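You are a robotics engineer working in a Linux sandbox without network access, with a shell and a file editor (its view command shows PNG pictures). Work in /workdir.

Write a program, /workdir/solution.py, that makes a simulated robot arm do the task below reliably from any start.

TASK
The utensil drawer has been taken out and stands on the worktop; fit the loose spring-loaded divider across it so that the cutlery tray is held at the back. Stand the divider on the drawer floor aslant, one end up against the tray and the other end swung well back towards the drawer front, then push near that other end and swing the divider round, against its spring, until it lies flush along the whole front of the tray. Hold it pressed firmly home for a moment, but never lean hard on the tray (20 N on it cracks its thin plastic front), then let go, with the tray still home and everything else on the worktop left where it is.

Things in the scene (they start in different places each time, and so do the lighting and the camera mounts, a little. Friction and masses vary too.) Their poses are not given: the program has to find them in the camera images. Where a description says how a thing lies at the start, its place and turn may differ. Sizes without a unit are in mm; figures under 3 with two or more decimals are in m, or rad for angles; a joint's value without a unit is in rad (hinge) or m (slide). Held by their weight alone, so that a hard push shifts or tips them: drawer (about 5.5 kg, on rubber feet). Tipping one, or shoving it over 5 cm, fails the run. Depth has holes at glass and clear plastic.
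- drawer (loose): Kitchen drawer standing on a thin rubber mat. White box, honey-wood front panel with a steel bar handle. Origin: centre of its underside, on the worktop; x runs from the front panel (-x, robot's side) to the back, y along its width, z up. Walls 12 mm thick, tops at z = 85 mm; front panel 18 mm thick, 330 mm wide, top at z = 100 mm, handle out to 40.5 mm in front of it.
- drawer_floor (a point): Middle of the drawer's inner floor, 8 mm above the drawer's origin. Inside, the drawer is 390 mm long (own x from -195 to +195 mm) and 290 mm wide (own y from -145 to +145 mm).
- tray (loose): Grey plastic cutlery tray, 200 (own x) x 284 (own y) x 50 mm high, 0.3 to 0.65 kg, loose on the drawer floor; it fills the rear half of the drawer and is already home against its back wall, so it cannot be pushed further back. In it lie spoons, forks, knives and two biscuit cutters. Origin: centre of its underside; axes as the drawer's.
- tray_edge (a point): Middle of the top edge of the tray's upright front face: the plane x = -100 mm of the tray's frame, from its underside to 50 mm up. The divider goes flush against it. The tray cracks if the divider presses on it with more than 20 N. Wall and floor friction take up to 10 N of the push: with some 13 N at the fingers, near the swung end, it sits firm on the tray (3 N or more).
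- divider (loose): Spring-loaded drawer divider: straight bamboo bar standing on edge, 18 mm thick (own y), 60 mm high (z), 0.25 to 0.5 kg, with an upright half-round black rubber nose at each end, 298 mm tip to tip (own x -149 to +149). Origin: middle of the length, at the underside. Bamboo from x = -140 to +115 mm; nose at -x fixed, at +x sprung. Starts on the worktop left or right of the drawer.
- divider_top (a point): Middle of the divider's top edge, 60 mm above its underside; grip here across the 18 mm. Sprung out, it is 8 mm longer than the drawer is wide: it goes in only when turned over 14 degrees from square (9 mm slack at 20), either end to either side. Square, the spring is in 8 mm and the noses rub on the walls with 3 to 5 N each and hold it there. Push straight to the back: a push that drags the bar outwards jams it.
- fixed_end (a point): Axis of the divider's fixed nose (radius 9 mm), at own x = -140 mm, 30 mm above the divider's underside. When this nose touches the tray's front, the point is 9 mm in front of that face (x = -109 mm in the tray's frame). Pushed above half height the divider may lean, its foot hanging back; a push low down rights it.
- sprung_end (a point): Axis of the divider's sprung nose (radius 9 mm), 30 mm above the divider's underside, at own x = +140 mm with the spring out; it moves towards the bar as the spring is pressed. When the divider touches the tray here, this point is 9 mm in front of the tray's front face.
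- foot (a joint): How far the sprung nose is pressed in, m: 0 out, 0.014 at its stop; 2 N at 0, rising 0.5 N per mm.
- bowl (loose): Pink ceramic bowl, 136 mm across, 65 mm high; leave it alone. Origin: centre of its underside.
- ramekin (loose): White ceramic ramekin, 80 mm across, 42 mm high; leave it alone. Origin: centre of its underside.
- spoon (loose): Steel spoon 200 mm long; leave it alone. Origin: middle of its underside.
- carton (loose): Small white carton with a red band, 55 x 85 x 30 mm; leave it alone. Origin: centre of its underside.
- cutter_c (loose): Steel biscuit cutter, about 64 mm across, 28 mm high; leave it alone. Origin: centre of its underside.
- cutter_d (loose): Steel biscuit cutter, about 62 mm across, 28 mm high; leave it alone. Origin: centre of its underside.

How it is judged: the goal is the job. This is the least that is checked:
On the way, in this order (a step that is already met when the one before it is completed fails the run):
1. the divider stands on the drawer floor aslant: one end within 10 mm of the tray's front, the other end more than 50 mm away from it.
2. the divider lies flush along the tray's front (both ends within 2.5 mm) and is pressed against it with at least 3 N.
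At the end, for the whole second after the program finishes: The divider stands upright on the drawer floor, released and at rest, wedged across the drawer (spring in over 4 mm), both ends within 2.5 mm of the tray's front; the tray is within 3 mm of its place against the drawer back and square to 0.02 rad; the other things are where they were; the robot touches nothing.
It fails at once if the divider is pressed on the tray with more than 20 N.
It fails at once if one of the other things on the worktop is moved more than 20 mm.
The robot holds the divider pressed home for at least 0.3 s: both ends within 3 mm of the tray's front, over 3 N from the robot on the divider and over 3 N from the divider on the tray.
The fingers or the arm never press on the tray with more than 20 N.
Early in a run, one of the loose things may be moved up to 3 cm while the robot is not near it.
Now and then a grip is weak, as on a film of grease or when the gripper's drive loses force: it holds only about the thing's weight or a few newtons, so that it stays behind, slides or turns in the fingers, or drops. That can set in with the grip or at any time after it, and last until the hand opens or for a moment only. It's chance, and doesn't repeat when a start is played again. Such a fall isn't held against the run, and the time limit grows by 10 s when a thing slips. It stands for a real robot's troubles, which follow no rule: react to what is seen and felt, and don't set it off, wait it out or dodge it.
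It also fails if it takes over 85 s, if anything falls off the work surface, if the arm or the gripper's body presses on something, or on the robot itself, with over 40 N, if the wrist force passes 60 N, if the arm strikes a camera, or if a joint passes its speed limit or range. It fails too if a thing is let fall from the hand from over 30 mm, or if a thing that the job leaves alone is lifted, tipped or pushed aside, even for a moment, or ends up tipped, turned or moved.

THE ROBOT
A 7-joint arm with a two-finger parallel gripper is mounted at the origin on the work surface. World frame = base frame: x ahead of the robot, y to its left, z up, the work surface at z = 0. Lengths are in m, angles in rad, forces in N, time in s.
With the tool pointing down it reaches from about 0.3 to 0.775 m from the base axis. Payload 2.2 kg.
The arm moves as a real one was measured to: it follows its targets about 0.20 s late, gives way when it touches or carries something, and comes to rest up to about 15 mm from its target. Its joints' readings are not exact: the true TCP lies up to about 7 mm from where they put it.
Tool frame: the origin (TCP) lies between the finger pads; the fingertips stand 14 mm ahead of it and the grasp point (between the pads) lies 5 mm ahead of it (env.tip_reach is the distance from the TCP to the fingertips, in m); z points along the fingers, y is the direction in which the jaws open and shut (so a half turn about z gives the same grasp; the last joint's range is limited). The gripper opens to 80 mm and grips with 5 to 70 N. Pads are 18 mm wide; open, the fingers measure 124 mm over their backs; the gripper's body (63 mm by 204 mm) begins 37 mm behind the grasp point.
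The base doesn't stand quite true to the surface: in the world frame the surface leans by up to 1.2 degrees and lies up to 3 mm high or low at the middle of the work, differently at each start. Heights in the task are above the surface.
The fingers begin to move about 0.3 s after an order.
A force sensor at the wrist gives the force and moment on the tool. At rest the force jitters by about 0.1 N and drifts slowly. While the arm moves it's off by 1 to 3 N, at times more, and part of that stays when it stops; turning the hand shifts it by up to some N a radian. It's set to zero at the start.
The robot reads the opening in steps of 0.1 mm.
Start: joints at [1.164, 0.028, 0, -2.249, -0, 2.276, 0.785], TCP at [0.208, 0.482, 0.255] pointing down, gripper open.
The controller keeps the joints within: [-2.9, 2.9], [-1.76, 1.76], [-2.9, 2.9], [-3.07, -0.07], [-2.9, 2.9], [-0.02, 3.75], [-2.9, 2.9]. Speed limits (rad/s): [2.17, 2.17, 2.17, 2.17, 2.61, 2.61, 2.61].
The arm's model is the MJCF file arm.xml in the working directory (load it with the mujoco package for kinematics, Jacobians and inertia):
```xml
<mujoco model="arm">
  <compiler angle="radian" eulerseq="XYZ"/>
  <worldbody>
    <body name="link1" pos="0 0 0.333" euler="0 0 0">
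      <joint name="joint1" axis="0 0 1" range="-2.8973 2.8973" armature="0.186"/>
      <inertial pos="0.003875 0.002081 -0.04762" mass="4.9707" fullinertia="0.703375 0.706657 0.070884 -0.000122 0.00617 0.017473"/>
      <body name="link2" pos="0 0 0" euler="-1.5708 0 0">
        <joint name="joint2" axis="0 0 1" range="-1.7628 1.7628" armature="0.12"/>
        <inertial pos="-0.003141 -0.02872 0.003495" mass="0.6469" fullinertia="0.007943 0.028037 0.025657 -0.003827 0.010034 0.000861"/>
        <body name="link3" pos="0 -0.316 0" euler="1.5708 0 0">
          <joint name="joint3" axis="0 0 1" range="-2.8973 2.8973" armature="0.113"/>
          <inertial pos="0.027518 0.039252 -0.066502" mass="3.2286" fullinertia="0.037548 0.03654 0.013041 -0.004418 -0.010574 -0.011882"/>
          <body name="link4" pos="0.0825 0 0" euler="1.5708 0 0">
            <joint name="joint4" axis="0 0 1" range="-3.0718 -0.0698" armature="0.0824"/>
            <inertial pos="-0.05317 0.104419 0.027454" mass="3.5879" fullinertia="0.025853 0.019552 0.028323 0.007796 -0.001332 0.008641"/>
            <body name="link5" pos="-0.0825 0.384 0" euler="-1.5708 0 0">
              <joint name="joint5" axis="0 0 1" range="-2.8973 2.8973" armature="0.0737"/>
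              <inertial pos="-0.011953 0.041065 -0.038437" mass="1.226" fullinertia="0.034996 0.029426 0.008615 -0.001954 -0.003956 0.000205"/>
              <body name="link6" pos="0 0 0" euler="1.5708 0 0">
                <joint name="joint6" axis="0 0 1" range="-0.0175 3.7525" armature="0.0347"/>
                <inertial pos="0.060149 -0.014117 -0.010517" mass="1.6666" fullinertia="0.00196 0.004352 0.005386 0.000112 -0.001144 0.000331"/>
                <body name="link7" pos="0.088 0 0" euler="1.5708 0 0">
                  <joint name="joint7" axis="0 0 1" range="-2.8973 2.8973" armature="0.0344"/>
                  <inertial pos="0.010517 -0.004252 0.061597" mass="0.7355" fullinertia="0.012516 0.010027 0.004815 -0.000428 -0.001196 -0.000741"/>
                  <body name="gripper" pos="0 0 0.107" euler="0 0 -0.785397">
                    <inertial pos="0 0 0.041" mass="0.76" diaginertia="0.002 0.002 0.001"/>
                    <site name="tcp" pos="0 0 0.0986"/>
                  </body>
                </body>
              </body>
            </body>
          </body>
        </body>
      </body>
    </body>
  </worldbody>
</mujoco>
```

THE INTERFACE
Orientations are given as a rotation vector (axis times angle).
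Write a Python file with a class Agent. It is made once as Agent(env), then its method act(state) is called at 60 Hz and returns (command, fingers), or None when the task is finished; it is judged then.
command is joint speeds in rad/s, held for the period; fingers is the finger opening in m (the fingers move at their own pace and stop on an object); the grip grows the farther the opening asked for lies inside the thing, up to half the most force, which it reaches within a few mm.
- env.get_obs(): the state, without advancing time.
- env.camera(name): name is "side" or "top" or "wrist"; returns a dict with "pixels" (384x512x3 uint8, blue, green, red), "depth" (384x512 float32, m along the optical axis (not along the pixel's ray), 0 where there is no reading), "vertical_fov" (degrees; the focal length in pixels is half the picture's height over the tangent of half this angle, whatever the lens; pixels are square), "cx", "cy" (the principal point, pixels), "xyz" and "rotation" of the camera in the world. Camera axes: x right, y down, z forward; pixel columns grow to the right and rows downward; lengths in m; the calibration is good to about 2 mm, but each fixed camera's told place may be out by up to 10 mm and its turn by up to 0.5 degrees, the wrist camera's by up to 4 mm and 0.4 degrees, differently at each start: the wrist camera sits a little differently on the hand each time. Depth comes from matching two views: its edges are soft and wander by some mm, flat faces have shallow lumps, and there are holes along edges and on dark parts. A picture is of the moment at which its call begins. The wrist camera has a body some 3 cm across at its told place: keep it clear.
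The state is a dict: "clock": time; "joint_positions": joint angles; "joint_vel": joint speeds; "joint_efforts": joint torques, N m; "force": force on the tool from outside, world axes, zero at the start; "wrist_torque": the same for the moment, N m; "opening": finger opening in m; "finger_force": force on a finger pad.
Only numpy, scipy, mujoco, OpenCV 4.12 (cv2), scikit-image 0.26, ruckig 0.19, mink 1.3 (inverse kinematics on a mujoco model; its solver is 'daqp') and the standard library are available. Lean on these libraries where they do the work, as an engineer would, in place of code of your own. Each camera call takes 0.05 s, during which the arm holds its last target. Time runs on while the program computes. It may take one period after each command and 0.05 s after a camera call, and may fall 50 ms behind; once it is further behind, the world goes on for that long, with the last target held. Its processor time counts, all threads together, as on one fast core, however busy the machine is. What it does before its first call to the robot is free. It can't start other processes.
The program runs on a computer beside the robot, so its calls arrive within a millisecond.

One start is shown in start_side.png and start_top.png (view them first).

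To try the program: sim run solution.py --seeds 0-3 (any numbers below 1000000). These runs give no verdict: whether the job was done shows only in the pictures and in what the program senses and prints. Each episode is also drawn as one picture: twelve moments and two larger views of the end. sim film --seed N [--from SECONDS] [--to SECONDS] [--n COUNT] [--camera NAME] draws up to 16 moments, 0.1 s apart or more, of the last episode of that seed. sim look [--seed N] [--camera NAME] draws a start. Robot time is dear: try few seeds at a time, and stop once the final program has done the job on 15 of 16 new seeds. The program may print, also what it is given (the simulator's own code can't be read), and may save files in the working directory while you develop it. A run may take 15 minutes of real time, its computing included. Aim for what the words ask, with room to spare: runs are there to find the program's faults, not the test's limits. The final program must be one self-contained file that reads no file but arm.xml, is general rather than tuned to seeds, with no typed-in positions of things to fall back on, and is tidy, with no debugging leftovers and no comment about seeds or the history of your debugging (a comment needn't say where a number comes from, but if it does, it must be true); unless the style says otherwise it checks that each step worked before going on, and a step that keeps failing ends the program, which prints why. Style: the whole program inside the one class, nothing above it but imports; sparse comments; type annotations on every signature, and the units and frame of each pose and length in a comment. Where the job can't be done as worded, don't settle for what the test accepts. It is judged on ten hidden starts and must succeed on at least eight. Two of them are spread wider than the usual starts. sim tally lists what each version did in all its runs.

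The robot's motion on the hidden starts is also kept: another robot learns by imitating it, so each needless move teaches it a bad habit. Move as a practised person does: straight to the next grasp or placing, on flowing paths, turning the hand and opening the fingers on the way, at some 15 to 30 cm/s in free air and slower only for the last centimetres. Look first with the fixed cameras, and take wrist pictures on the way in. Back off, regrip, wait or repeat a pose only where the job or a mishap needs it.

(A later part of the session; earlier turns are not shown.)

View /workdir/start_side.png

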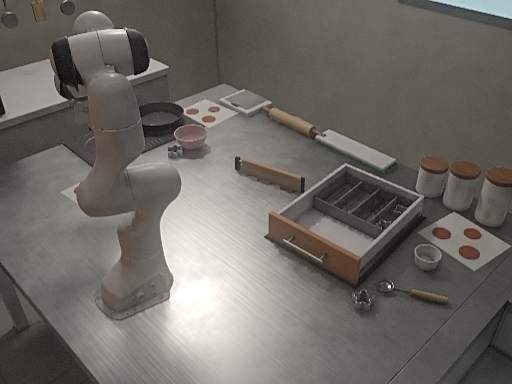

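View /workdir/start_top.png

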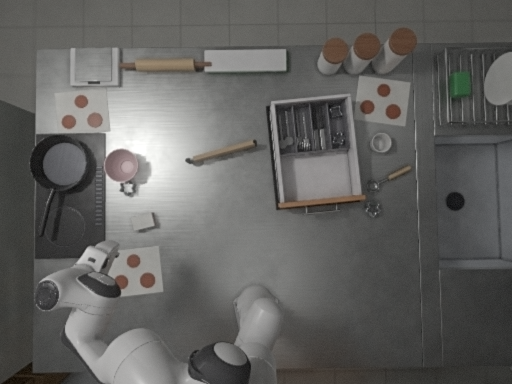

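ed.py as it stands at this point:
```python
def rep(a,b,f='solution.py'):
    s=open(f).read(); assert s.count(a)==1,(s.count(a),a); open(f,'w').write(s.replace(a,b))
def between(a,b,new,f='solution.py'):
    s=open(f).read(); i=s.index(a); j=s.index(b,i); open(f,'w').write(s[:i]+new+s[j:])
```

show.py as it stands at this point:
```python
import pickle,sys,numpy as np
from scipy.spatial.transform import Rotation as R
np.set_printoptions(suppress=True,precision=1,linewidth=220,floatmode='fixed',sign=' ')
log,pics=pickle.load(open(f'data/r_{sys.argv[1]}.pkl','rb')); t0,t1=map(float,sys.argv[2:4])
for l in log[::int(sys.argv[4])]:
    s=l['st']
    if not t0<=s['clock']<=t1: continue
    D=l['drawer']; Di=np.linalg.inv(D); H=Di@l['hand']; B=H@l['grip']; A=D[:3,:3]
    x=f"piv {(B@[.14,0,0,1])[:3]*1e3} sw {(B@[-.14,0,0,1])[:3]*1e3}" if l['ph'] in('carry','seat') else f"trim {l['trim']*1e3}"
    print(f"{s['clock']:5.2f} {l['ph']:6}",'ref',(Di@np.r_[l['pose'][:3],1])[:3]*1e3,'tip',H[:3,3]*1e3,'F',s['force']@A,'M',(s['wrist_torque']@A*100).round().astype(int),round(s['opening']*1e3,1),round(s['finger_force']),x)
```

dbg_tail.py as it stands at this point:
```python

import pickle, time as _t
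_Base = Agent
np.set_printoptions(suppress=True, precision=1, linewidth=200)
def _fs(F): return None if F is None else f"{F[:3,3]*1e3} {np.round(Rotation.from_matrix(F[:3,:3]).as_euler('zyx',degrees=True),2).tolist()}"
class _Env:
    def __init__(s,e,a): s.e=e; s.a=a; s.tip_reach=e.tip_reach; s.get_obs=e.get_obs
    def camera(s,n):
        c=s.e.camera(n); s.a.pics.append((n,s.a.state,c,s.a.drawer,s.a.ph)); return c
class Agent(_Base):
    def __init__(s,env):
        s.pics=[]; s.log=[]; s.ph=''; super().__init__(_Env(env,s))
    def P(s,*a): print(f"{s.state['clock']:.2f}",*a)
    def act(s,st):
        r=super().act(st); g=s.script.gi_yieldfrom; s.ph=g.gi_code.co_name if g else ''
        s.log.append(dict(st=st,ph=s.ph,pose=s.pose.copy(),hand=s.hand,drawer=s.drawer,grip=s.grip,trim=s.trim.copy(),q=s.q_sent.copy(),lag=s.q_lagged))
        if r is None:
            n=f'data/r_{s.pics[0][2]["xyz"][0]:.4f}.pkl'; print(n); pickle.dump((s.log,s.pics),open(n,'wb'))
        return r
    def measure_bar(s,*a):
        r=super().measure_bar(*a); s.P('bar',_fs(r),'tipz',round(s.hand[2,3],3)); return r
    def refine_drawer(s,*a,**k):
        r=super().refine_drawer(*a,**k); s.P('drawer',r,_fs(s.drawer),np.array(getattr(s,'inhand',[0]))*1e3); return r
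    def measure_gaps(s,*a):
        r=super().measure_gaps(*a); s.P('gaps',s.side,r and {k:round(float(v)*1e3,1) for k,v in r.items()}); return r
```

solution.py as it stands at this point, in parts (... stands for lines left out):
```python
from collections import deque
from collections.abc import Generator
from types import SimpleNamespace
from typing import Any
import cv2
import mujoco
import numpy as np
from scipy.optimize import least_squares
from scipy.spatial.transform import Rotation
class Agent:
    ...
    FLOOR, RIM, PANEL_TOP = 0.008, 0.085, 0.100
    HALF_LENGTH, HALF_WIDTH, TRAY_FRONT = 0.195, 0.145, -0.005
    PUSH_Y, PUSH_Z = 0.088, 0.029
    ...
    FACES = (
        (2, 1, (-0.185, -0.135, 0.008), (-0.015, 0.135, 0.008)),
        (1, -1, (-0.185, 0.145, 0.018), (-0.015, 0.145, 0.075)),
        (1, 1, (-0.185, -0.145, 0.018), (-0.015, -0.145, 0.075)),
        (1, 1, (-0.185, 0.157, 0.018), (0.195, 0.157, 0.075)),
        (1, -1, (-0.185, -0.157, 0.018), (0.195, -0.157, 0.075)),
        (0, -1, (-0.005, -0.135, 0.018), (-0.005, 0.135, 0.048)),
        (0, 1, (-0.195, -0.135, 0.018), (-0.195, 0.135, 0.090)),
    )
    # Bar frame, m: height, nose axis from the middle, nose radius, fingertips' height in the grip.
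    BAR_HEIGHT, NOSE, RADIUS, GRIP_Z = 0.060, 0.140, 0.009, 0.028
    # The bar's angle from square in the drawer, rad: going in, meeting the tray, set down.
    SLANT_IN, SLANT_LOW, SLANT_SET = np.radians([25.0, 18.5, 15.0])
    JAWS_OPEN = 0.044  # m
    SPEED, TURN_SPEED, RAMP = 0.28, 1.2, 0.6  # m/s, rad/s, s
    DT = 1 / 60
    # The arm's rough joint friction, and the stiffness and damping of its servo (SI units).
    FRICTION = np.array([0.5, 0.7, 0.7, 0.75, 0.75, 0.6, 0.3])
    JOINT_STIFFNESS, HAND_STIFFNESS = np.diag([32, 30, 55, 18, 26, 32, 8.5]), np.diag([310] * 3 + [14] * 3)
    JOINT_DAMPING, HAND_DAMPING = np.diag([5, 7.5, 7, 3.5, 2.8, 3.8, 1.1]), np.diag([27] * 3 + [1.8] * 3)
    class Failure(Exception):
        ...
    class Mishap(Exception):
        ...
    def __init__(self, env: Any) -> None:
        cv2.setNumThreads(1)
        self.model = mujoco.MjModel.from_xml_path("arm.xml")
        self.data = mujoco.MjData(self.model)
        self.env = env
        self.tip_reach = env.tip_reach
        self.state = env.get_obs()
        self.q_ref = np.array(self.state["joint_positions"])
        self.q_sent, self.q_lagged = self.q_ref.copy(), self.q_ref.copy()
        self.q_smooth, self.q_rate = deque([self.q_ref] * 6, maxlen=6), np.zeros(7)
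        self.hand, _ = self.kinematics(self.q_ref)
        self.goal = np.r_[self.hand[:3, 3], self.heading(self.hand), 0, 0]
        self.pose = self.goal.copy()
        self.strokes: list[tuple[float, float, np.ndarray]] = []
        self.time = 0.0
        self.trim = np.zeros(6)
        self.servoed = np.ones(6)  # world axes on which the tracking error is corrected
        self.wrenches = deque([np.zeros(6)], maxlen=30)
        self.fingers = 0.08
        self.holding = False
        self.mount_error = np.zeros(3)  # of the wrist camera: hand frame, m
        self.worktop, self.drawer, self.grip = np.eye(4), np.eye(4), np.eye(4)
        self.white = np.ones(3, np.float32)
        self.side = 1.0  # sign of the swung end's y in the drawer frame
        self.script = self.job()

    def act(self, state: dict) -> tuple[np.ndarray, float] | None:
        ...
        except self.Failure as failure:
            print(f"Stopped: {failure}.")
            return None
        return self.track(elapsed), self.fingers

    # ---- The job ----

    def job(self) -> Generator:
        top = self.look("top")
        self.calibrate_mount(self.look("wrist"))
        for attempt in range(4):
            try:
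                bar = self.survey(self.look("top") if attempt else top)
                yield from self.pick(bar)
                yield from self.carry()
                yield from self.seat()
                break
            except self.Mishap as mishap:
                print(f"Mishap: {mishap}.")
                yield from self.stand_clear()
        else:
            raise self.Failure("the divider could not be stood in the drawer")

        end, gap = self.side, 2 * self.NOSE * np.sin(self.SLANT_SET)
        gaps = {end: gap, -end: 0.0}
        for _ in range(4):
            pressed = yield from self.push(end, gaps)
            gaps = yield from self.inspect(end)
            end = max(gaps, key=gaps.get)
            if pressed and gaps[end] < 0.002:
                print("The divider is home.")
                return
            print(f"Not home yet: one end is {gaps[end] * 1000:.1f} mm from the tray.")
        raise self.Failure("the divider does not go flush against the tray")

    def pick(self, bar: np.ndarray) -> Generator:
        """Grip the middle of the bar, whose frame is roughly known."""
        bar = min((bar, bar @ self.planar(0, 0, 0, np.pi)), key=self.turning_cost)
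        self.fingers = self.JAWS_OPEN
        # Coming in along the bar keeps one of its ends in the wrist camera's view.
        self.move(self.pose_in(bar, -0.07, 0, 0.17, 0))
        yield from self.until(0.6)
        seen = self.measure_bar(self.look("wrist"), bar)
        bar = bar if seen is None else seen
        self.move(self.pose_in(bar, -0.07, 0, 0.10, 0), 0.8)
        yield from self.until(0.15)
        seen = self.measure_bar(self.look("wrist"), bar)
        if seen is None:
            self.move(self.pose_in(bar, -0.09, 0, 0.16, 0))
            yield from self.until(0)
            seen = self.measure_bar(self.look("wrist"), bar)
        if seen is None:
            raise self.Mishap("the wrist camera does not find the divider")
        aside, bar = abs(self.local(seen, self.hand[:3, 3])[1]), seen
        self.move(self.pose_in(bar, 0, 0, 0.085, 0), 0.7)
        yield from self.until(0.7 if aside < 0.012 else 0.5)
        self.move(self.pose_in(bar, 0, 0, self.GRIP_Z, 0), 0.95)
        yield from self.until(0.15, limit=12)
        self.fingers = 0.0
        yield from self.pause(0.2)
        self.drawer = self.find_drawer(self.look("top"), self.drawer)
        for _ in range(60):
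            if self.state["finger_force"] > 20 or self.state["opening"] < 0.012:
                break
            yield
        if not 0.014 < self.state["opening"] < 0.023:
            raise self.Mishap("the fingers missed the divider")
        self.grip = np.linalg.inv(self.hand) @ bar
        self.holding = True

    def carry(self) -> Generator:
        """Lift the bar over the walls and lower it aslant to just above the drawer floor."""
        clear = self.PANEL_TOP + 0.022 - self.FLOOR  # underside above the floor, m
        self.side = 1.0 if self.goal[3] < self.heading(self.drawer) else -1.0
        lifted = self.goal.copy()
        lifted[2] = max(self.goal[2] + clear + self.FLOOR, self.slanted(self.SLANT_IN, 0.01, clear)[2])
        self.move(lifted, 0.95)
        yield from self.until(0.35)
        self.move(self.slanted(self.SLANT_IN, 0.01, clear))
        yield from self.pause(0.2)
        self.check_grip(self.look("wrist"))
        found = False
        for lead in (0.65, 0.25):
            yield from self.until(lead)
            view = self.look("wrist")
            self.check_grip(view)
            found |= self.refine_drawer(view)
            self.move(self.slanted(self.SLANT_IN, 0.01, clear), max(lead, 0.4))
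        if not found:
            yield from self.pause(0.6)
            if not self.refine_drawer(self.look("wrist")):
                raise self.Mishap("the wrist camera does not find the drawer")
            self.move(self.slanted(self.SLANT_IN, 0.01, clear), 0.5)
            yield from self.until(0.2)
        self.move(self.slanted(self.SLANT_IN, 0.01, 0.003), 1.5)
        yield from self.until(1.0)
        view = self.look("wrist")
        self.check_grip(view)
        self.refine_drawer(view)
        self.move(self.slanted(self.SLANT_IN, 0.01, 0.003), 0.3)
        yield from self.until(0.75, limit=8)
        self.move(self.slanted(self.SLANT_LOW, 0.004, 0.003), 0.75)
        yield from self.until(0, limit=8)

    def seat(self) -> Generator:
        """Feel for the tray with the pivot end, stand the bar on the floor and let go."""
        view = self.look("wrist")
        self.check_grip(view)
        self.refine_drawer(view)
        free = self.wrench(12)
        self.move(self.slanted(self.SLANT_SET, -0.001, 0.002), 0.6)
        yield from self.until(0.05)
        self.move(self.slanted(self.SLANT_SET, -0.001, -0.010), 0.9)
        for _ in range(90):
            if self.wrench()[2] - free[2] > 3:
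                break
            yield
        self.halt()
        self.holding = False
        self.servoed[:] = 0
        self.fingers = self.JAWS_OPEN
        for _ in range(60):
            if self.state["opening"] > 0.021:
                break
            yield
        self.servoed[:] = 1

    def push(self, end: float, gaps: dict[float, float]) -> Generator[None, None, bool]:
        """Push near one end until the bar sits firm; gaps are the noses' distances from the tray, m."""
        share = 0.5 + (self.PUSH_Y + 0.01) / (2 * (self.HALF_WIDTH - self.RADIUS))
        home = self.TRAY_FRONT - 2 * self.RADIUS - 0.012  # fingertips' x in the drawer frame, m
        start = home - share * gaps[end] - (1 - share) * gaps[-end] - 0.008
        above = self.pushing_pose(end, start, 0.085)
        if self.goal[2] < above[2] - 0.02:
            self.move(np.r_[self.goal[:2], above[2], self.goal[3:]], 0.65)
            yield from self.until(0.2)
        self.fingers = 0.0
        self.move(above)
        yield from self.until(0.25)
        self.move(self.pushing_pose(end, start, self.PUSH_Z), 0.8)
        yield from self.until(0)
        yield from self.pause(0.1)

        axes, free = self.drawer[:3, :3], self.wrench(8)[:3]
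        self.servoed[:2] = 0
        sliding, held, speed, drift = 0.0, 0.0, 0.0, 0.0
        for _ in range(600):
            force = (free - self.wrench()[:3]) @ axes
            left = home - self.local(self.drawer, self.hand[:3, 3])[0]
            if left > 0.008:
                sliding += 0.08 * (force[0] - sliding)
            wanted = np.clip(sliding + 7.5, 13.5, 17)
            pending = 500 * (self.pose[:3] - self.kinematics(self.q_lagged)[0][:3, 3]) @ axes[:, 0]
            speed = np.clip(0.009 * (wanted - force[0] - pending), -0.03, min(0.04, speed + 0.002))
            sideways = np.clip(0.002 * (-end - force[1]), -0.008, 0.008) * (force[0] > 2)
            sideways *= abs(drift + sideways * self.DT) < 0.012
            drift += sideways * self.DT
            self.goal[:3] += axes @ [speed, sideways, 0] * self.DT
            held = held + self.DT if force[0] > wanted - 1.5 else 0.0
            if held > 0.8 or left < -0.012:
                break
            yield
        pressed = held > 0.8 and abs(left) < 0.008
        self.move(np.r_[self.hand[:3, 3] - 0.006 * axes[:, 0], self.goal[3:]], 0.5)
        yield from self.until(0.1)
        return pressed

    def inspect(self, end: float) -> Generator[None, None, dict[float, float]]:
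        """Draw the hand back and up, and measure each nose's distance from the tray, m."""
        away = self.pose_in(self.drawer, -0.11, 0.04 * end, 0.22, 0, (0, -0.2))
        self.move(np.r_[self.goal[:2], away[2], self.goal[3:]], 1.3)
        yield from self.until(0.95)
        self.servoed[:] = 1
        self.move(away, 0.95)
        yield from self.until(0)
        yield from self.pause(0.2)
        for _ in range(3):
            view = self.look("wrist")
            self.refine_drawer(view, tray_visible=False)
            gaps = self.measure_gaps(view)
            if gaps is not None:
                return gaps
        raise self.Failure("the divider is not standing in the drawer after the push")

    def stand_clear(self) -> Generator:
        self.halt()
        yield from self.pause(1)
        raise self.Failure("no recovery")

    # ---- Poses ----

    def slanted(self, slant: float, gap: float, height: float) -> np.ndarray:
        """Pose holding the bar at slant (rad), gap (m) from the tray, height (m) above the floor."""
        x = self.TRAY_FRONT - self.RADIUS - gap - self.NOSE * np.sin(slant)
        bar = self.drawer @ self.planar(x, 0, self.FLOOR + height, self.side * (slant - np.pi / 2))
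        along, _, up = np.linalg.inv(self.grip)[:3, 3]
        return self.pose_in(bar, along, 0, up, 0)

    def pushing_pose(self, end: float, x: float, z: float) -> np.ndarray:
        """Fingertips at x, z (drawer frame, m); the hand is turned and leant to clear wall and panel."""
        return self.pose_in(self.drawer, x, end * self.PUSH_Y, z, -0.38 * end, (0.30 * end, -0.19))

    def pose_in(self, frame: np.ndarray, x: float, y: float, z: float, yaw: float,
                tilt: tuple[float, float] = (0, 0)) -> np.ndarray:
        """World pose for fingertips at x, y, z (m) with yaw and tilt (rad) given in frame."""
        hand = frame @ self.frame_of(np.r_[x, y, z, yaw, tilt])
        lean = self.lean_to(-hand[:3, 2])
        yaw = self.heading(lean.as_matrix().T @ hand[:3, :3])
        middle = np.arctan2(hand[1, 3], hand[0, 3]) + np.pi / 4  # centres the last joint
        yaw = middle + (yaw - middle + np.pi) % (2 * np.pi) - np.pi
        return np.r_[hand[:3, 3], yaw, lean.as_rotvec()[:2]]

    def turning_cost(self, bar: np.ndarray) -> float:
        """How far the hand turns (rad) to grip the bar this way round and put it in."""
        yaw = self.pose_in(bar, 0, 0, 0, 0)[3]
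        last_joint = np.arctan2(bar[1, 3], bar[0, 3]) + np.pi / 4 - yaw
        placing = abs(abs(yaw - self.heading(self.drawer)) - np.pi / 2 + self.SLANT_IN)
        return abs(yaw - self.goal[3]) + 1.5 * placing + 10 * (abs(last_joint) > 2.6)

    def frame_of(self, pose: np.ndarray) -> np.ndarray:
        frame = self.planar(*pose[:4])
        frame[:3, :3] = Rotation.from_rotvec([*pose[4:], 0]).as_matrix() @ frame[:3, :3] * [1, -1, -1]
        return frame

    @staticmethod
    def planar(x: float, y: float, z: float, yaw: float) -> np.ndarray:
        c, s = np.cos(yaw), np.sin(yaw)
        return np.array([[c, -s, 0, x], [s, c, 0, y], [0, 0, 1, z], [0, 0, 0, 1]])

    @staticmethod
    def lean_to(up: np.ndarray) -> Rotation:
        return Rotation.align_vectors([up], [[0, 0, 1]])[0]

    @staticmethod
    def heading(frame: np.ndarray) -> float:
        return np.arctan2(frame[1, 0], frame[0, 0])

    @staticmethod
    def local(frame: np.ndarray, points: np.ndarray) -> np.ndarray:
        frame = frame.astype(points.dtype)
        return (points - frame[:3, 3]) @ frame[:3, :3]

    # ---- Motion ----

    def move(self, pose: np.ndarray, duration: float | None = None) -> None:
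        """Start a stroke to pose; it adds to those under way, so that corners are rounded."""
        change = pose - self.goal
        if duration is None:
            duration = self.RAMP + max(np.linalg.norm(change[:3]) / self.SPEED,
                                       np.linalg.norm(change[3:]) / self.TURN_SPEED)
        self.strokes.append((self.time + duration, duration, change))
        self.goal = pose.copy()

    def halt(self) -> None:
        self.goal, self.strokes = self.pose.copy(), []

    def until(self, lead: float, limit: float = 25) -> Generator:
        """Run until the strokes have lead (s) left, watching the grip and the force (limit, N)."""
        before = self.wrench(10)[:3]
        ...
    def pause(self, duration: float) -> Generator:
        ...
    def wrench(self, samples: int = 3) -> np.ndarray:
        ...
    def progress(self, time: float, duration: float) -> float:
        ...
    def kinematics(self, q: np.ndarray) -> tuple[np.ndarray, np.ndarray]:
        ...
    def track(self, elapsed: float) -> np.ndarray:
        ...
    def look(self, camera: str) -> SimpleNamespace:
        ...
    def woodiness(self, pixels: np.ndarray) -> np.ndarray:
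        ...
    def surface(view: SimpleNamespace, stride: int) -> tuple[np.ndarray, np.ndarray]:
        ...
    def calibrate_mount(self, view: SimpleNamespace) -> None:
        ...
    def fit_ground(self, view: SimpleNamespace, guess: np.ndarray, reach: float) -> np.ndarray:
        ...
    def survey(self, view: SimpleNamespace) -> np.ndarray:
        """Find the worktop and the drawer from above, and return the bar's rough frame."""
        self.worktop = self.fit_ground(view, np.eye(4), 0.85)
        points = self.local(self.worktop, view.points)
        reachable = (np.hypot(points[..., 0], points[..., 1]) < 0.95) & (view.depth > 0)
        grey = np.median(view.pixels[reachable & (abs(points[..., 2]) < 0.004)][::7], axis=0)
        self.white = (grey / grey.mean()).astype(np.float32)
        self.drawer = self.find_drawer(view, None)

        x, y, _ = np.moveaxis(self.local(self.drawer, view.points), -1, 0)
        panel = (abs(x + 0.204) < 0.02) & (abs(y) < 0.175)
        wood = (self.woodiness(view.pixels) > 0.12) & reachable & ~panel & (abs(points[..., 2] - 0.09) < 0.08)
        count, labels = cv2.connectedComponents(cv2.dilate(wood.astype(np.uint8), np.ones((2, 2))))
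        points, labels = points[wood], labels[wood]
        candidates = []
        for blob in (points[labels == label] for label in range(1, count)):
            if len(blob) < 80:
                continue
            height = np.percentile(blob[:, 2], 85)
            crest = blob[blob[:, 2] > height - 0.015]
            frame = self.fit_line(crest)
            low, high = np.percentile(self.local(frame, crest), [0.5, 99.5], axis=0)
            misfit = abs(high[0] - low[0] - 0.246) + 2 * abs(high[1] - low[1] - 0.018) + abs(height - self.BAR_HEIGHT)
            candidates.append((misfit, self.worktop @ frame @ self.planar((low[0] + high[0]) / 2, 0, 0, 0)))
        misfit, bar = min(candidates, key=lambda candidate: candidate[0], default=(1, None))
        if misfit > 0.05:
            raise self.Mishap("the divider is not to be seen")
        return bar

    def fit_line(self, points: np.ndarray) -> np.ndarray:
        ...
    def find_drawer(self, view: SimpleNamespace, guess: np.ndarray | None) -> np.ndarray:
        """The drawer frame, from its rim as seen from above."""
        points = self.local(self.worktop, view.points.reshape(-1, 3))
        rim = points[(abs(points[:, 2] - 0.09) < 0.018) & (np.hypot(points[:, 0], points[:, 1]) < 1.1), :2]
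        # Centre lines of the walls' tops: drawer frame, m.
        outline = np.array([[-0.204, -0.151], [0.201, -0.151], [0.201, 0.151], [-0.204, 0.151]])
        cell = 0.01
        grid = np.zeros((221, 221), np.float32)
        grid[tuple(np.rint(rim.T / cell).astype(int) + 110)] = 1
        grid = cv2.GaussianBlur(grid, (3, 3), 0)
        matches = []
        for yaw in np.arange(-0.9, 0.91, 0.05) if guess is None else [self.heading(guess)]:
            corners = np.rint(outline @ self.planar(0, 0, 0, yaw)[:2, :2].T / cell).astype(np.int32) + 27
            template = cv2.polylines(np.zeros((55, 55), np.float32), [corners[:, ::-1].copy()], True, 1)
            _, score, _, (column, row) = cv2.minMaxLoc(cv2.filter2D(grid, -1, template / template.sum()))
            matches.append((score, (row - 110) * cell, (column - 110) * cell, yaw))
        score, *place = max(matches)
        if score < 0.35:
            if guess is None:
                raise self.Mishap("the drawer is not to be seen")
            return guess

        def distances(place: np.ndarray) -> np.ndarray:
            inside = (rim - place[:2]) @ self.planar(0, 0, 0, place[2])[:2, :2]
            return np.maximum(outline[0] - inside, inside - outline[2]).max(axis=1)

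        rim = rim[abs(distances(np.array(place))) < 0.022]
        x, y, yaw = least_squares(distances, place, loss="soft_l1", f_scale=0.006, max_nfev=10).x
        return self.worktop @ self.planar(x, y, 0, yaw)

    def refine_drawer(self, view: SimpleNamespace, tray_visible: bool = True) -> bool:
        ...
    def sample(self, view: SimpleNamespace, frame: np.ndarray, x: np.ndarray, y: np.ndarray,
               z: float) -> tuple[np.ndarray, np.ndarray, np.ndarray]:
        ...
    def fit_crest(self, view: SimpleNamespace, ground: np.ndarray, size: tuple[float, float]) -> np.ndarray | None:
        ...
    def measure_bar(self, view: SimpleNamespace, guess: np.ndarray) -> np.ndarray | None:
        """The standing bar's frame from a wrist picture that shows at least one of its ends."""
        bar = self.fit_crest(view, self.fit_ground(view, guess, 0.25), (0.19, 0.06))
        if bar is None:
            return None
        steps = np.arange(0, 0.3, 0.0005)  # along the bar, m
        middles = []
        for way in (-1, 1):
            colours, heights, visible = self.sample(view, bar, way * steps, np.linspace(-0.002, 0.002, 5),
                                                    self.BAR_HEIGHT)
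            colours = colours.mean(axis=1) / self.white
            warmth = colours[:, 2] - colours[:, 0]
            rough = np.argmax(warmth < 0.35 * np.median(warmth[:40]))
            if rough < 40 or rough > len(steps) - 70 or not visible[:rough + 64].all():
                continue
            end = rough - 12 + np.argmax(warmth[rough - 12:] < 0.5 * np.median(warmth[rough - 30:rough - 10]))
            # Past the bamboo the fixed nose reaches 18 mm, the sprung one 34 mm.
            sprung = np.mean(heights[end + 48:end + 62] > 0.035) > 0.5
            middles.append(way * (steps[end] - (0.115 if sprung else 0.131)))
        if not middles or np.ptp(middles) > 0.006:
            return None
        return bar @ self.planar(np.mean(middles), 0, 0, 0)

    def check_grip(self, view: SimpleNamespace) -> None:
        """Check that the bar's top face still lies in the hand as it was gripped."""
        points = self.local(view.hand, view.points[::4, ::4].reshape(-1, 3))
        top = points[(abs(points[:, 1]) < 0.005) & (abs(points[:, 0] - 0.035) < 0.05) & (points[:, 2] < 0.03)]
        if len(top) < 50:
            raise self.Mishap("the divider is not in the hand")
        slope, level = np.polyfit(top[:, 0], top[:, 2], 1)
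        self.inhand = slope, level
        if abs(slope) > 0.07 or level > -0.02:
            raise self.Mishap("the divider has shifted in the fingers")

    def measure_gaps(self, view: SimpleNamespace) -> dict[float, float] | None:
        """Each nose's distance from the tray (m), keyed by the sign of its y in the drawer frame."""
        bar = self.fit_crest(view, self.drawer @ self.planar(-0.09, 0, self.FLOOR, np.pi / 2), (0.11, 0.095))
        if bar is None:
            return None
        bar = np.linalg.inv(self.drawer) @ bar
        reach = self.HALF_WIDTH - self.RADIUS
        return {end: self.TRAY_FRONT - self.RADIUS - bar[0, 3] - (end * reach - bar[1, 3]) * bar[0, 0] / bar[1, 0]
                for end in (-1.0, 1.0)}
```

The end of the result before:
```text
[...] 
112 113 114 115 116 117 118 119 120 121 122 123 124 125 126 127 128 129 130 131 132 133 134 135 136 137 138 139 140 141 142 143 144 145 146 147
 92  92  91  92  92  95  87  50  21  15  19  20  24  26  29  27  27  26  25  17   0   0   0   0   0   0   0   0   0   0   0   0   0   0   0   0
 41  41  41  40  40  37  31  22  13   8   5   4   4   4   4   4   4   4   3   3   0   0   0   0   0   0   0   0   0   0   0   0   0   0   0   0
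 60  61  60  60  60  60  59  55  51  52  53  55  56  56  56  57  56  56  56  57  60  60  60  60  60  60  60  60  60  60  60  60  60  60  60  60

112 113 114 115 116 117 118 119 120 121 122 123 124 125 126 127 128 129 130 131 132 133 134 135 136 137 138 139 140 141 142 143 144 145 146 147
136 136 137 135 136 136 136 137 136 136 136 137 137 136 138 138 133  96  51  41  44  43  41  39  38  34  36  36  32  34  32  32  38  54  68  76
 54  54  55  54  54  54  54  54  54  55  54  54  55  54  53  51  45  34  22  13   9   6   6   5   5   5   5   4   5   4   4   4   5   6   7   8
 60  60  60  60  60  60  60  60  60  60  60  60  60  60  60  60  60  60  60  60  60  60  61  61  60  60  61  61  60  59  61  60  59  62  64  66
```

```bash
cd /workdir; python - <<'E'
from ed import *
between("    def job(self)","    def pushing_pose",'''    def job(self) -> Generator:
        top = self.look("top")
        self.calibrate_mount(self.look("wrist"))
        bar = self.survey(top)
        for _ in range(5):
            try:
                if bar is None:
                    bar = yield from self.search()
                yield from self.pick(bar)
                if not self.in_drawer(bar):
                    yield from self.carry()
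                gaps = yield from self.seat()
                yield from self.swing_home(gaps)
                print("The divider is home.")
                return
            except self.Mishap as mishap:
                print(f"Mishap: {mishap}.")
                bar = yield from self.disengage()
        raise self.Failure("the divider could not be fitted in five tries")

    def pick(self, bar: np.ndarray) -> Generator:
        """Grip the middle of the standing bar, whose frame is roughly known."""
        ways = bar, bar @ self.planar(0, 0, 0, np.pi)
        if self.in_drawer(bar):
            bar = max(ways, key=lambda way: way[:3, 0] @ self.drawer[:3, 0])
        else:
            bar = min(ways, key=self.turning_cost)
        self.fingers = 0.08
        # Coming in along the bar keeps one of its ends in the wrist camera's view.
        low = self.PANEL_TOP + 0.008
        if np.linalg.norm(self.goal[:3] - bar[:3, 3]) > 0.2:
            self.move(self.pose_in(bar, -0.085, 0, 0.17, 0))
            yield from self.until(0.6)
            seen = self.measure_bar(self.look("wrist"), bar)
            bar = bar if seen is None else seen
        self.move(self.pose_in(bar, -0.085, 0, low, 0))
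        yield from self.until(0.2)
        seen = self.measure_bar(self.look("wrist"), bar)
        if seen is None:
            self.move(self.pose_in(bar, -0.085, 0, 0.17, 0))
            yield from self.until(0)
            seen = self.measure_bar(self.look("wrist"), bar)
        if seen is None:
            raise self.Mishap("the divider does not stand where it was expected")
        aside, bar = abs(self.local(seen, self.hand[:3, 3])[1]), seen
        self.fingers = self.JAWS_OPEN
        self.move(self.pose_in(bar, 0, 0, 0.085, 0), 0.75)
        yield from self.until(0.7 if aside < 0.012 else 0.5)
        self.move(self.pose_in(bar, 0, 0, self.grip_height(bar), 0), 0.95)
        yield from self.until(0.15, limit=12)
        self.fingers = 0.0
        yield from self.pause(0.3)
        if not self.in_drawer(bar):
            self.drawer = self.find_drawer(self.look("top"), self.drawer)
        yield from self.fingers_settled()
        if not 0.014 < self.state["opening"] < 0.024:
            raise self.Mishap("the fingers missed the divider")
        self.grip = self.local(bar, self.hand[:3, 3])
        self.side = -np.sign(bar[:3, 0] @ self.drawer[:3, 1])
        self.unloaded, self.origin = self.wrench(30), bar
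        self.holding, self.droop = True, 0.0

    def carry(self) -> Generator:
        """Lift the bar over the walls and start it down, aslant, into the drawer."""
        lifted = self.goal.copy()
        lifted[2] = max(self.goal[2] + self.PANEL_TOP + 0.02, self.over_drawer()[2])
        self.move(lifted, 0.95)
        yield from self.until(0.3)
        self.check_grip(self.look("wrist"))
        self.move(self.over_drawer())
        found = False
        for lead in (1.3, 0.65, 0.25):
            yield from self.until(lead, limit=10)
            view = self.look("wrist")
            self.check_grip(view)
            found |= lead < 1 and self.refine_drawer(view)
            self.move(self.over_drawer(), 0.5)
        if not found:
            yield from self.pause(0.6)
            if not self.refine_drawer(self.look("wrist")):
                raise self.Mishap("the wrist camera does not find the drawer")
            self.move(self.over_drawer(), 0.5)
            yield from self.until(0.2)
        self.move(self.slanted(self.SLANT_IN, 0.01, 0.003), 1.5)
        yield from self.until(1.0, limit=8)
        view = self.look("wrist")
        self.check_grip(view)
        self.refine_drawer(view)
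        self.move(self.slanted(self.SLANT_IN, 0.01, 0.003), 0.3)
        yield from self.until(0.7, limit=8)

    def seat(self) -> Generator[None, None, dict[float, float]]:
        """Stand the bar with one end in the corner by the tray, let go, and return its gaps (m)."""
        self.move(self.slanted(self.SLANT_SET, -0.001, 0.003), 1.1)
        yield from self.until(0.1, limit=12)
        self.move(self.slanted(self.SLANT_SET, -0.001, -0.012), 0.8)
        yield from self.pause(0.3)
        self.servoed[:] = [0, 0, 1, 0, 0, 0]
        for _ in range(60):
            if self.wrench()[2] - self.unloaded[2] > -0.5:
                break
            yield
        yield from self.let_go(self.JAWS_OPEN)
        self.rise_to(self.RIM, 0.65)
        yield from self.until(0.2)
        gaps = self.measure_gaps(self.look("wrist"))
        if gaps is None or gaps[-self.side] > 0.006 or gaps[self.side] < 0.05:
            raise self.Mishap("the divider does not stand aslant against the tray")
        return gaps

    def swing_home(self, gaps: dict[float, float]) -> Generator:
        for _ in range(4):
            end = max(gaps, key=gaps.get)
            pressed = yield from self.push(end, gaps)
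            gaps = yield from self.inspect(end)
            if pressed and max(gaps.values()) < 0.002:
                return
            print(f"Not pressed home yet: the wider gap is {max(gaps.values()) * 1000:.1f} mm.")
        raise self.Failure("the divider does not go flush against the tray")

    def push(self, end: float, gaps: dict[float, float]) -> Generator[None, None, bool]:
        """Push near one end until the bar sits firm; gaps are the noses' distances from the tray, m."""
        share = 0.5 + (self.PUSH_Y + 0.01) / (2 * (self.HALF_WIDTH - self.RADIUS))
        home = self.TRAY_FRONT - 2 * self.RADIUS - 0.013  # fingertips' x in the drawer frame, m
        start = home - share * gaps[end] - (1 - share) * gaps[-end] - 0.009
        self.fingers = 0.0
        self.move(self.pushing_pose(end, start, self.RIM))
        yield from self.until(0.25)
        self.move(self.pushing_pose(end, start, self.PUSH_Z), 0.8)
        yield from self.until(0.05, limit=12)

        axes, free = self.drawer[:3, :3], self.wrench(15)[:3]
        self.servoed[:2] = 0
        sliding, held, speed, drift = 0.0, 0.0, 0.0, 0.0
        for _ in range(600):
            force = (free - self.wrench()[:3]) @ axes
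            left = home - self.local(self.drawer, self.hand[:3, 3])[0]
            if left > 0.008:
                sliding += 0.08 * (force[0] - sliding)
            if force[0] > min(sliding + 3, 10):
                self.servoed[:] = 0
            wanted = np.clip(sliding + 7.5, 13.5, 17)
            pending = 450 * (self.pose[:3] - self.kinematics(self.q_lagged)[0][:3, 3]) @ axes[:, 0]
            speed = np.clip(0.02 * (wanted - force[0] - pending), -0.03, min(0.05, speed + 0.003))
            # A slight inward drag keeps the swung nose from jamming on its wall.
            sideways = np.clip(0.002 * (-end - force[1]), -0.008, 0.008) * (force[0] > 2)
            sideways *= abs(drift + sideways * self.DT) < 0.012
            drift += sideways * self.DT
            self.goal[:3] += axes @ [speed, sideways, 0] * self.DT
            held = held + self.DT if force[0] > wanted - 2 else 0.0
            if held > 0.8 or left < -0.012:
                break
            yield
        self.move(np.r_[self.hand[:3, 3] - 0.007 * axes[:, 0], self.goal[3:]], 0.5)
        yield from self.until(0.1)
        return held > 0.8 and abs(left) < 0.008

    def inspect(self, end: float) -> Generator[None, None, dict[float, float]]:
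        """Draw the hand up and back, and measure each nose's distance from the tray, m."""
        self.servoed[:] = 1
        self.rise_to(0.2, 1.25)
        yield from self.until(0.9)
        self.move(self.pose_in(self.drawer, -0.10, 0.03 * end - 0.02, 0.2, 0, (0, -0.2)), 0.9)
        yield from self.until(0)
        yield from self.pause(0.2)
        for _ in range(3):
            view = self.look("wrist")
            self.refine_drawer(view, tray_visible=False)
            gaps = self.measure_gaps(view)
            if gaps is not None:
                return gaps
        raise self.Mishap("the divider is not standing after the push")

    def let_go(self, opening: float) -> Generator:
        """Stop and open the fingers to opening (m)."""
        self.halt()
        self.holding, self.fingers = False, opening
        self.servoed[:] = 0
        gripped = self.state["opening"]
        for _ in range(60):
            if self.state["opening"] > min(gripped + 0.003, opening - 0.002):
                break
            yield
        self.servoed[:] = 1

    def fingers_settled(self) -> Generator:
        openings = deque(maxlen=6)
        for _ in range(90):
            openings.append(self.state["opening"])
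            if len(openings) == 6 and np.ptp(openings) < 0.0003:
                return
            yield

    # ---- Mishaps ----

    def disengage(self) -> Generator[None, None, np.ndarray | None]:
        """Get the hand free; returns the bar's frame if it has stayed where it was gripped."""
        self.halt()
        self.servoed[:] = 1
        stayed = self.holding and np.linalg.norm(self.local(self.origin, self.hand[:3, 3])) < 0.12
        held, self.holding = self.holding and self.state["opening"] > 0.014, False
        if held:
            for _ in range(240):
                if self.wrench()[2] - self.unloaded[2] > 2 or self.state["opening"] < 0.012:
                    break
                self.goal[2] -= 0.05 * self.DT
                yield
        if self.state["opening"] > 0.014:
            yield from self.let_go(min(self.state["opening"] + 0.026, 0.08))
        self.rise_to(self.PANEL_TOP + 0.02, 0.8)
        yield from self.until(0.2, limit=np.inf)
        return self.origin if stayed else None

    def search(self) -> Generator[None, None, np.ndarray]:
        self.fingers = 0.08
        self.rise_to(0.36, 1.5)
        yield from self.until(0)
        self.look("wrist")
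        raise self.Failure("no recovery")

    # ---- Poses ----

    def slanted(self, slant: float, gap: float, height: float) -> np.ndarray:
        """Pose holding the bar at slant (rad), gap (m) from the tray, height (m) above the floor."""
        x = self.TRAY_FRONT - self.RADIUS - gap - self.NOSE * np.sin(slant)
        bar = self.drawer @ self.planar(x, 0, self.FLOOR + height, self.side * (slant - np.pi / 2))
        return self.pose_in(bar, self.grip[0], 0, self.grip[2], 0)

    def over_drawer(self) -> np.ndarray:
        return self.slanted(self.SLANT_IN, 0.01, self.PANEL_TOP + 0.022 + self.droop - self.FLOOR)

    def in_drawer(self, bar: np.ndarray) -> bool:
        x, y, z = self.local(self.drawer, bar[:3, 3])
        return -self.HALF_LENGTH < x < self.TRAY_FRONT and abs(y) < 0.05 and z < self.FLOOR + 0.008

    def grip_height(self, bar: np.ndarray) -> float:
        """Fingertips' height in the bar frame (m), raised if the gripper's body would meet the drawer."""
        body = np.array([[x, y, 0, 1] for x in (-0.034, 0, 0.034) for y in np.linspace(-0.105, 0.105, 22)])
        x, y, _ = self.local(self.drawer, body @ bar[:3].T).T
        walls = abs(np.maximum(abs(x) - self.HALF_LENGTH, abs(y) - self.HALF_WIDTH) - 0.007) < 0.008
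        panel = (abs(x + 0.205) < 0.01) & (abs(y) < 0.168)
        obstacle = max(self.RIM * walls.any(), self.PANEL_TOP * panel.any())
        return float(np.clip(obstacle - 0.042 - self.local(self.drawer, bar[:3, 3])[2], self.GRIP_Z, 0.05))

''')
rep('''    def halt(self)''','''    def rise_to(self, z: float, duration: float) -> None:
        """Go straight up to z (drawer frame, m) unless already higher."""
        rise = max(z - self.local(self.drawer, self.goal[:3])[2], 0)
        self.move(self.goal + np.r_[rise * self.drawer[:3, 2], 0, 0, 0], duration)

    def halt(self)''')
rep('''going in, meeting the tray, set down.
    SLANT_IN, SLANT_LOW, SLANT_SET = np.radians([25.0, 18.5, 15.0])''','''going in, and set down.
    SLANT_IN, SLANT_SET = np.radians([25.0, 15.5])''')
rep('''        self.worktop, self.drawer, self.grip = np.eye(4), np.eye(4), np.eye(4)
''','''        self.worktop, self.drawer = np.eye(4), np.eye(4)
        self.origin = np.eye(4)  # the bar frame when it was gripped
        self.grip = np.zeros(3)  # fingertips in the bar frame, m
        self.droop = 0.0  # how far the held bar's lower end hangs down, m
        self.unloaded = np.zeros(6)  # wrist wrench without the bar's weight
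''')
rep("reaches 18 mm, the","reaches 16 mm, the"); rep("else 0.131","else 0.1333")
between('''        """Check that the bar's top face''',"    def measure_gaps",'''        """Follow the bar if it slides or turns between the pads; the floor levels it again."""
        points = self.local(view.hand, view.points[::4, ::4].reshape(-1, 3))
        top = points[(abs(points[:, 1]) < 0.005) & (abs(points[:, 0] - 0.015) < 0.04) & (abs(points[:, 2] + 0.02) < 0.05)]
        slope, level = np.polyfit(top[:, 0], top[:, 2], 1) if len(top) > 50 else (0, 0)
        self.inhand = slope, level
        if level > -0.01 or abs(slope) > 0.5:
            raise self.Mishap("the divider is slipping out of the fingers")
        pad = 0.009  # the pads' middle behind the fingertips, m
        self.grip[2] = self.BAR_HEIGHT - pad + (level + pad) / np.hypot(1, slope)
        self.droop = self.NOSE * abs(slope)

''')
rep('raise self.Mishap("the divider is not to be seen")','raise self.Failure("the divider is not to be seen")')
rep('raise self.Mishap("the drawer is not to be seen")','raise self.Failure("the drawer is not to be seen")')
rep("B=H@l['grip'];","g=l['grip']; B=H@np.array([[1,0,0,-g[0]],[0,-1,0,0],[0,0,-1,g[2]],[0,0,0,1]]);",'show.py')
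rep("grip=s.grip,","grip=s.grip.copy(),",'dbg_tail.py')
E
cat solution.py dbg_tail.py > dbg.py; sim run dbg.py --seeds 2-9
```

```text
seed 2: ran (20.14 s, 0.06 s of it while the program computed)
  peaks (forces smoothed over 0.04 s; joint_speed as a share of its limit): {'wrist_N': 15.85, 'joint_speed': 0.69}
  printed:
    3.19 bar None tipz 0.183
    3.88 bar [ 593.4 -258.3    0. ] [37.2, -1.07, -0.18] tipz 0.136
    7.97 drawer True [527.1 196.4   6. ] [-6.67, -1.41, 0.63] [ -0.8 -32.2]
    8.43 drawer True [527.9 197.9   7.3] [-6.89, -1.4, 0.88] [ -2.1 -32.1]
    8.97 drawer True [527.4 198.5   7.3] [-6.89, -1.34, 0.96] [ -0.5 -32.2]
    11.64 gaps -1.0 {-1.0: 74.5, 1.0: 2.5}
    18.79 drawer True [525.9 200.1   7.9] [-6.75, -1.07, 0.96] [ -0.5 -32.2]
    18.79 gaps -1.0 {-1.0: 0.2, 1.0: 0.5}
    The divider is home.
    data/r_0.3865.pkl
seed 3: ran (44.65 s, 0.1 s of it while the program computed)
  peaks (forces smoothed over 0.04 s; joint_speed as a share of its limit): {'wrist_N': 20.71, 'joint_speed': 0.7}
  printed:
    1.82 bar [583.2 164.4   5.4] [43.56, -1.9, 0.67] tipz 0.189
    2.50 bar [587.3 155.6   4.8] [39.57, -1.98, 0.32] tipz 0.134
    6.45 drawer True [ 519.1 -198.6    0.6] [1.79, -1.83, 0.57] [ -1.  -30.8]
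    6.90 drawer True [ 517.4 -200.6    1.6] [1.72, -1.8, -0.3] [  1.2 -30.9]
    7.47 drawer True [ 516.6 -201.1    1.3] [1.64, -1.76, -0.32] [  2.3 -31. ]
    10.15 gaps -1.0 {-1.0: 76.6, 1.0: 1.6}
    24.03 drawer True [ 514.8 -202.2    1.1] [1.66, -1.65, -0.43] [  2.3 -31. ]
    24.03 gaps -1.0 {-1.0: 0.7, 1.0: -0.0}
    Not pressed home yet: the wider gap is 0.7 mm.
    37.58 drawer True [ 514.8 -201.9    1.1] [1.7, -1.67, -0.38] [  2.3 -31. ]
    37.58 gaps -1.0 {-1.0: 0.3, 1.0: 0.3}
    Not pressed home yet: the wider gap is 0.3 mm.
    43.20 drawer True [ 516.1 -201.1    2.2] [1.66, -1.77, -0.3] [  2.3 -31. ]
    43.20 gaps -1.0 {-1.0: 0.1, 1.0: 0.5}
    The divider is home.
    data/r_0.3790.pkl
seed 4: ran (20.57 s)
  peaks (forces smoothed over 0.04 s; joint_speed as a share of its limit): {'wrist_N': 13.94, 'joint_speed': 0.69}
  printed:
    3.22 bar [ 566.5 -258.3    7.1] [108.32, -0.17, -0.94] tipz 0.178
    3.90 bar [ 563.9 -259.9    4.6] [108.42, -0.08, -1.2] tipz 0.138
    8.15 drawer True [596.6 263.4   4.6] [-6.59, -0.34, -0.29] [ 25.2 -34. ]
    8.60 drawer False [596.6 263.4   4.6] [-6.59, -0.34, -0.29] [ 25.2 -34.1]
    9.15 drawer True [598.1 265.4   5. ] [-6.65, -0.22, -0.01] [ 22.2 -34. ]
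    11.75 gaps -1.0 {-1.0: 75.2, 1.0: 1.5}
    19.22 drawer True [596.8 267.6   5.6] [-6.53, -0.09, 0.21] [ 22.2 -34. ]
    19.22 gaps -1.0 {-1.0: 0.4, 1.0: -0.4}
    The divider is home.
    data/r_0.3922.pkl
seed 5: ran (66.07 s, 0.13 s of it while the program computed)
  peaks (forces smoothed over 0.04 s; joint_speed as a share of its limit): {'wrist_N': 19.07, 'joint_speed': 0.69}
  printed:
    1.67 bar None tipz 0.188
    2.35 bar [573.5 272.7   8.3] [51.66, -1.09, 1.12] tipz 0.127
    6.62 drawer False [ 488.1 -237.1  -13.1] [-3.86, 0.06, 1.03] [ 31.9 -33.2]
    7.07 drawer True [ 495.5 -245.9   -0.3] [-3.55, -0.8, 0.32] [ 30.7 -33.2]
    7.63 drawer True [ 494.6 -246.5   -0.8] [-3.58, -0.74, 0.26] [ 29.6 -33.1]
    10.10 gaps -1.0 {-1.0: 77.7, 1.0: 1.6}
    23.98 drawer True [ 492.8 -248.1   -1.1] [-3.57, -0.55, -0.01] [ 29.6 -33.1]
    23.98 gaps -1.0 {-1.0: 0.9, 1.0: 0.5}
    Not pressed home yet: the wider gap is 0.9 mm.
    37.53 drawer True [ 492.8 -248.    -1.1] [-3.62, -0.55, 0.05] [ 29.6 -33.1]
    37.53 gaps -1.0 {-1.0: 0.6, 1.0: 0.2}
    Not pressed home yet: the wider gap is 0.6 mm.
    51.08 drawer True [ 492.8 -248.    -1.1] [-3.61, -0.54, 0.05] [ 29.6 -33.1]
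    51.08 gaps -1.0 {-1.0: 0.6, 1.0: 0.2}
    Not pressed home yet: the wider gap is 0.6 mm.
    64.63 drawer True [ 492.8 -248.1   -1.1] [-3.63, -0.57, 0.02] [ 29.6 -33.1]
    64.63 gaps -1.0 {-1.0: 0.8, 1.0: 0.2}
    Not pressed home yet: the wider gap is 0.8 mm.
    Stopped: the divider does not go flush against the tray.
    data/r_0.3884.pkl
seed 6: ran (19.56 s, 0.06 s of it while the program computed)
  peaks (forces smoothed over 0.04 s; joint_speed as a share of its limit): {'wrist_N': 13.96, 'joint_speed': 0.69}
  printed:
    3.42 bar [ 564.1 -264.7    4. ] [108.51, 0.06, -0.65] tipz 0.185
    4.12 bar [ 562.  -266.1    1.7] [108.61, 0.13, -0.86] tipz 0.137
    7.92 drawer True [520.3 119.8   4.8] [-1.69, -0.03, -0.1] [ -6.7 -33.2]
    8.38 drawer False [520.3 119.8   4.8] [-1.69, -0.03, -0.1] [ -2.7 -33.3]
    8.93 drawer True [521.6 123.2   6.1] [-1.69, -0.04, 0.3] [ -4.7 -33.2]
    11.39 gaps -1.0 {-1.0: 75.0, 1.0: 1.3}
    18.21 drawer True [520.8 124.1   7.1] [-1.64, -0.03, 0.4] [ -4.7 -33.2]
    18.21 gaps -1.0 {-1.0: -0.1, 1.0: -0.1}
    The divider is home.
    data/r_0.4307.pkl
seed 7: ran (18.91 s, 0.06 s of it while the program computed)
  peaks (forces smoothed over 0.04 s; joint_speed as a share of its limit): {'wrist_N': 13.6, 'joint_speed': 0.69}
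  printed:
    1.57 bar None tipz 0.198
    2.26 bar [627.6 313.4  11.6] [-29.44, -1.37, 1.38] tipz 0.14
    6.76 drawer False [ 535.9 -263.    -3.4] [-4.48, -0.88, 0.89] [ -7.2 -33. ]
    7.21 drawer True [ 540.4 -267.1    1.7] [-4.21, -1.33, 0.37] [ -5.5 -33. ]
    7.78 drawer True [ 539.5 -267.2    1.4] [-4.14, -1.25, 0.35] [ -5.9 -33. ]
    10.39 gaps 1.0 {-1.0: -0.4, 1.0: 74.1}
    17.56 drawer True [ 538.4 -270.2    1.4] [-4.22, -0.97, -0.04] [ -5.9 -33. ]
    17.56 gaps 1.0 {-1.0: -0.4, 1.0: -0.5}
    The divider is home.
    data/r_0.3604.pkl
seed 8: ran (19.42 s, 0.06 s of it while the program computed)
  peaks (forces smoothed over 0.04 s; joint_speed as a share of its limit): {'wrist_N': 14.26, 'joint_speed': 0.68}
  printed:
    2.84 bar None tipz 0.185
    3.52 bar [ 579.4 -227.5    3.6] [-4.08, -0.35, -0.87] tipz 0.137
    7.16 drawer False [591.6 135.2   2.2] [4.91, 0.36, -0.05] [ -3.9 -32.6]
    7.61 drawer True [596.5 139.9   2.7] [5.2, -0.49, -0.15] [ -4.4 -32.5]
    8.18 drawer True [596.6 140.8   2.8] [5.24, -0.51, -0.1] [ -1.5 -32.6]
    10.84 gaps 1.0 {-1.0: -1.4, 1.0: 77.3}
    18.07 drawer True [597.2 140.5   3.7] [5.15, -0.54, -0.12] [ -1.5 -32.6]
    18.07 gaps 1.0 {-1.0: 0.2, 1.0: 0.2}
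    The divider is home.
    data/r_0.4183.pkl
seed 9: ran (66.49 s, 0.19 s of it while the program computed)
  peaks (forces smoothed over 0.04 s; joint_speed as a share of its limit): {'wrist_N': 17.68, 'joint_speed': 0.69}
  printed:
    2.31 bar None tipz 0.184
    2.99 bar [538.6 101.1   0.1] [113.95, -0.33, -0.66] tipz 0.131
    6.81 drawer True [ 538.5 -247.4    4.3] [5.21, -0.16, -0.44] [ -9.3 -31.4]
    7.26 drawer True [ 536.7 -249.4    5.2] [5.1, -0.26, -0.91] [-10.2 -31.3]
    7.83 drawer True [ 535.5 -249.8    4.7] [5.05, -0.14, -0.91] [ -8.9 -31.4]
    10.47 gaps -1.0 {-1.0: 73.9, 1.0: 2.5}
    24.36 drawer True [ 534.2 -252.6    4.5] [4.98, -0.09, -1.42] [ -8.9 -31.4]
    24.36 gaps -1.0 {-1.0: 0.7, 1.0: 0.2}
    Not pressed home yet: the wider gap is 0.7 mm.
    37.91 drawer True [ 534.3 -252.4    4.6] [5.01, -0.11, -1.4] [ -8.9 -31.4]
    37.91 gaps -1.0 {-1.0: 0.6, 1.0: 0.4}
    Not pressed home yet: the wider gap is 0.6 mm.
    51.46 drawer True [ 534.3 -252.5    4.6] [4.98, -0.1, -1.4] [ -8.9 -31.4]
    51.46 gaps -1.0 {-1.0: 0.6, 1.0: 0.6}
    Not pressed home yet: the wider gap is 0.6 mm.
    65.01 drawer True [ 534.2 -252.5    4.5] [4.99, -0.08, -1.41] [ -8.9 -31.4]
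    65.01 gaps -1.0 {-1.0: 0.7, 1.0: 0.4}
    Not pressed home yet: the wider gap is 0.7 mm.
    Stopped: the divider does not go flush against the tray.
    data/r_0.4074.pkl
seed 2 drawn, picture: /workdir/pics/film_20_2.png
seed 3 drawn, picture: /workdir/pics/film_20_3.png
seed 4 drawn, picture: /workdir/pics/film_20_4.png
seed 5 drawn, picture: /workdir/pics/film_20_5.png
seed 6 drawn, picture: /workdir/pics/film_20_6.png
seed 7 drawn, picture: /workdir/pics/film_20_7.png
seed 8 drawn, picture: /workdir/pics/film_20_8.png
seed 9 drawn, picture: /workdir/pics/film_20_9.png
8 run
```

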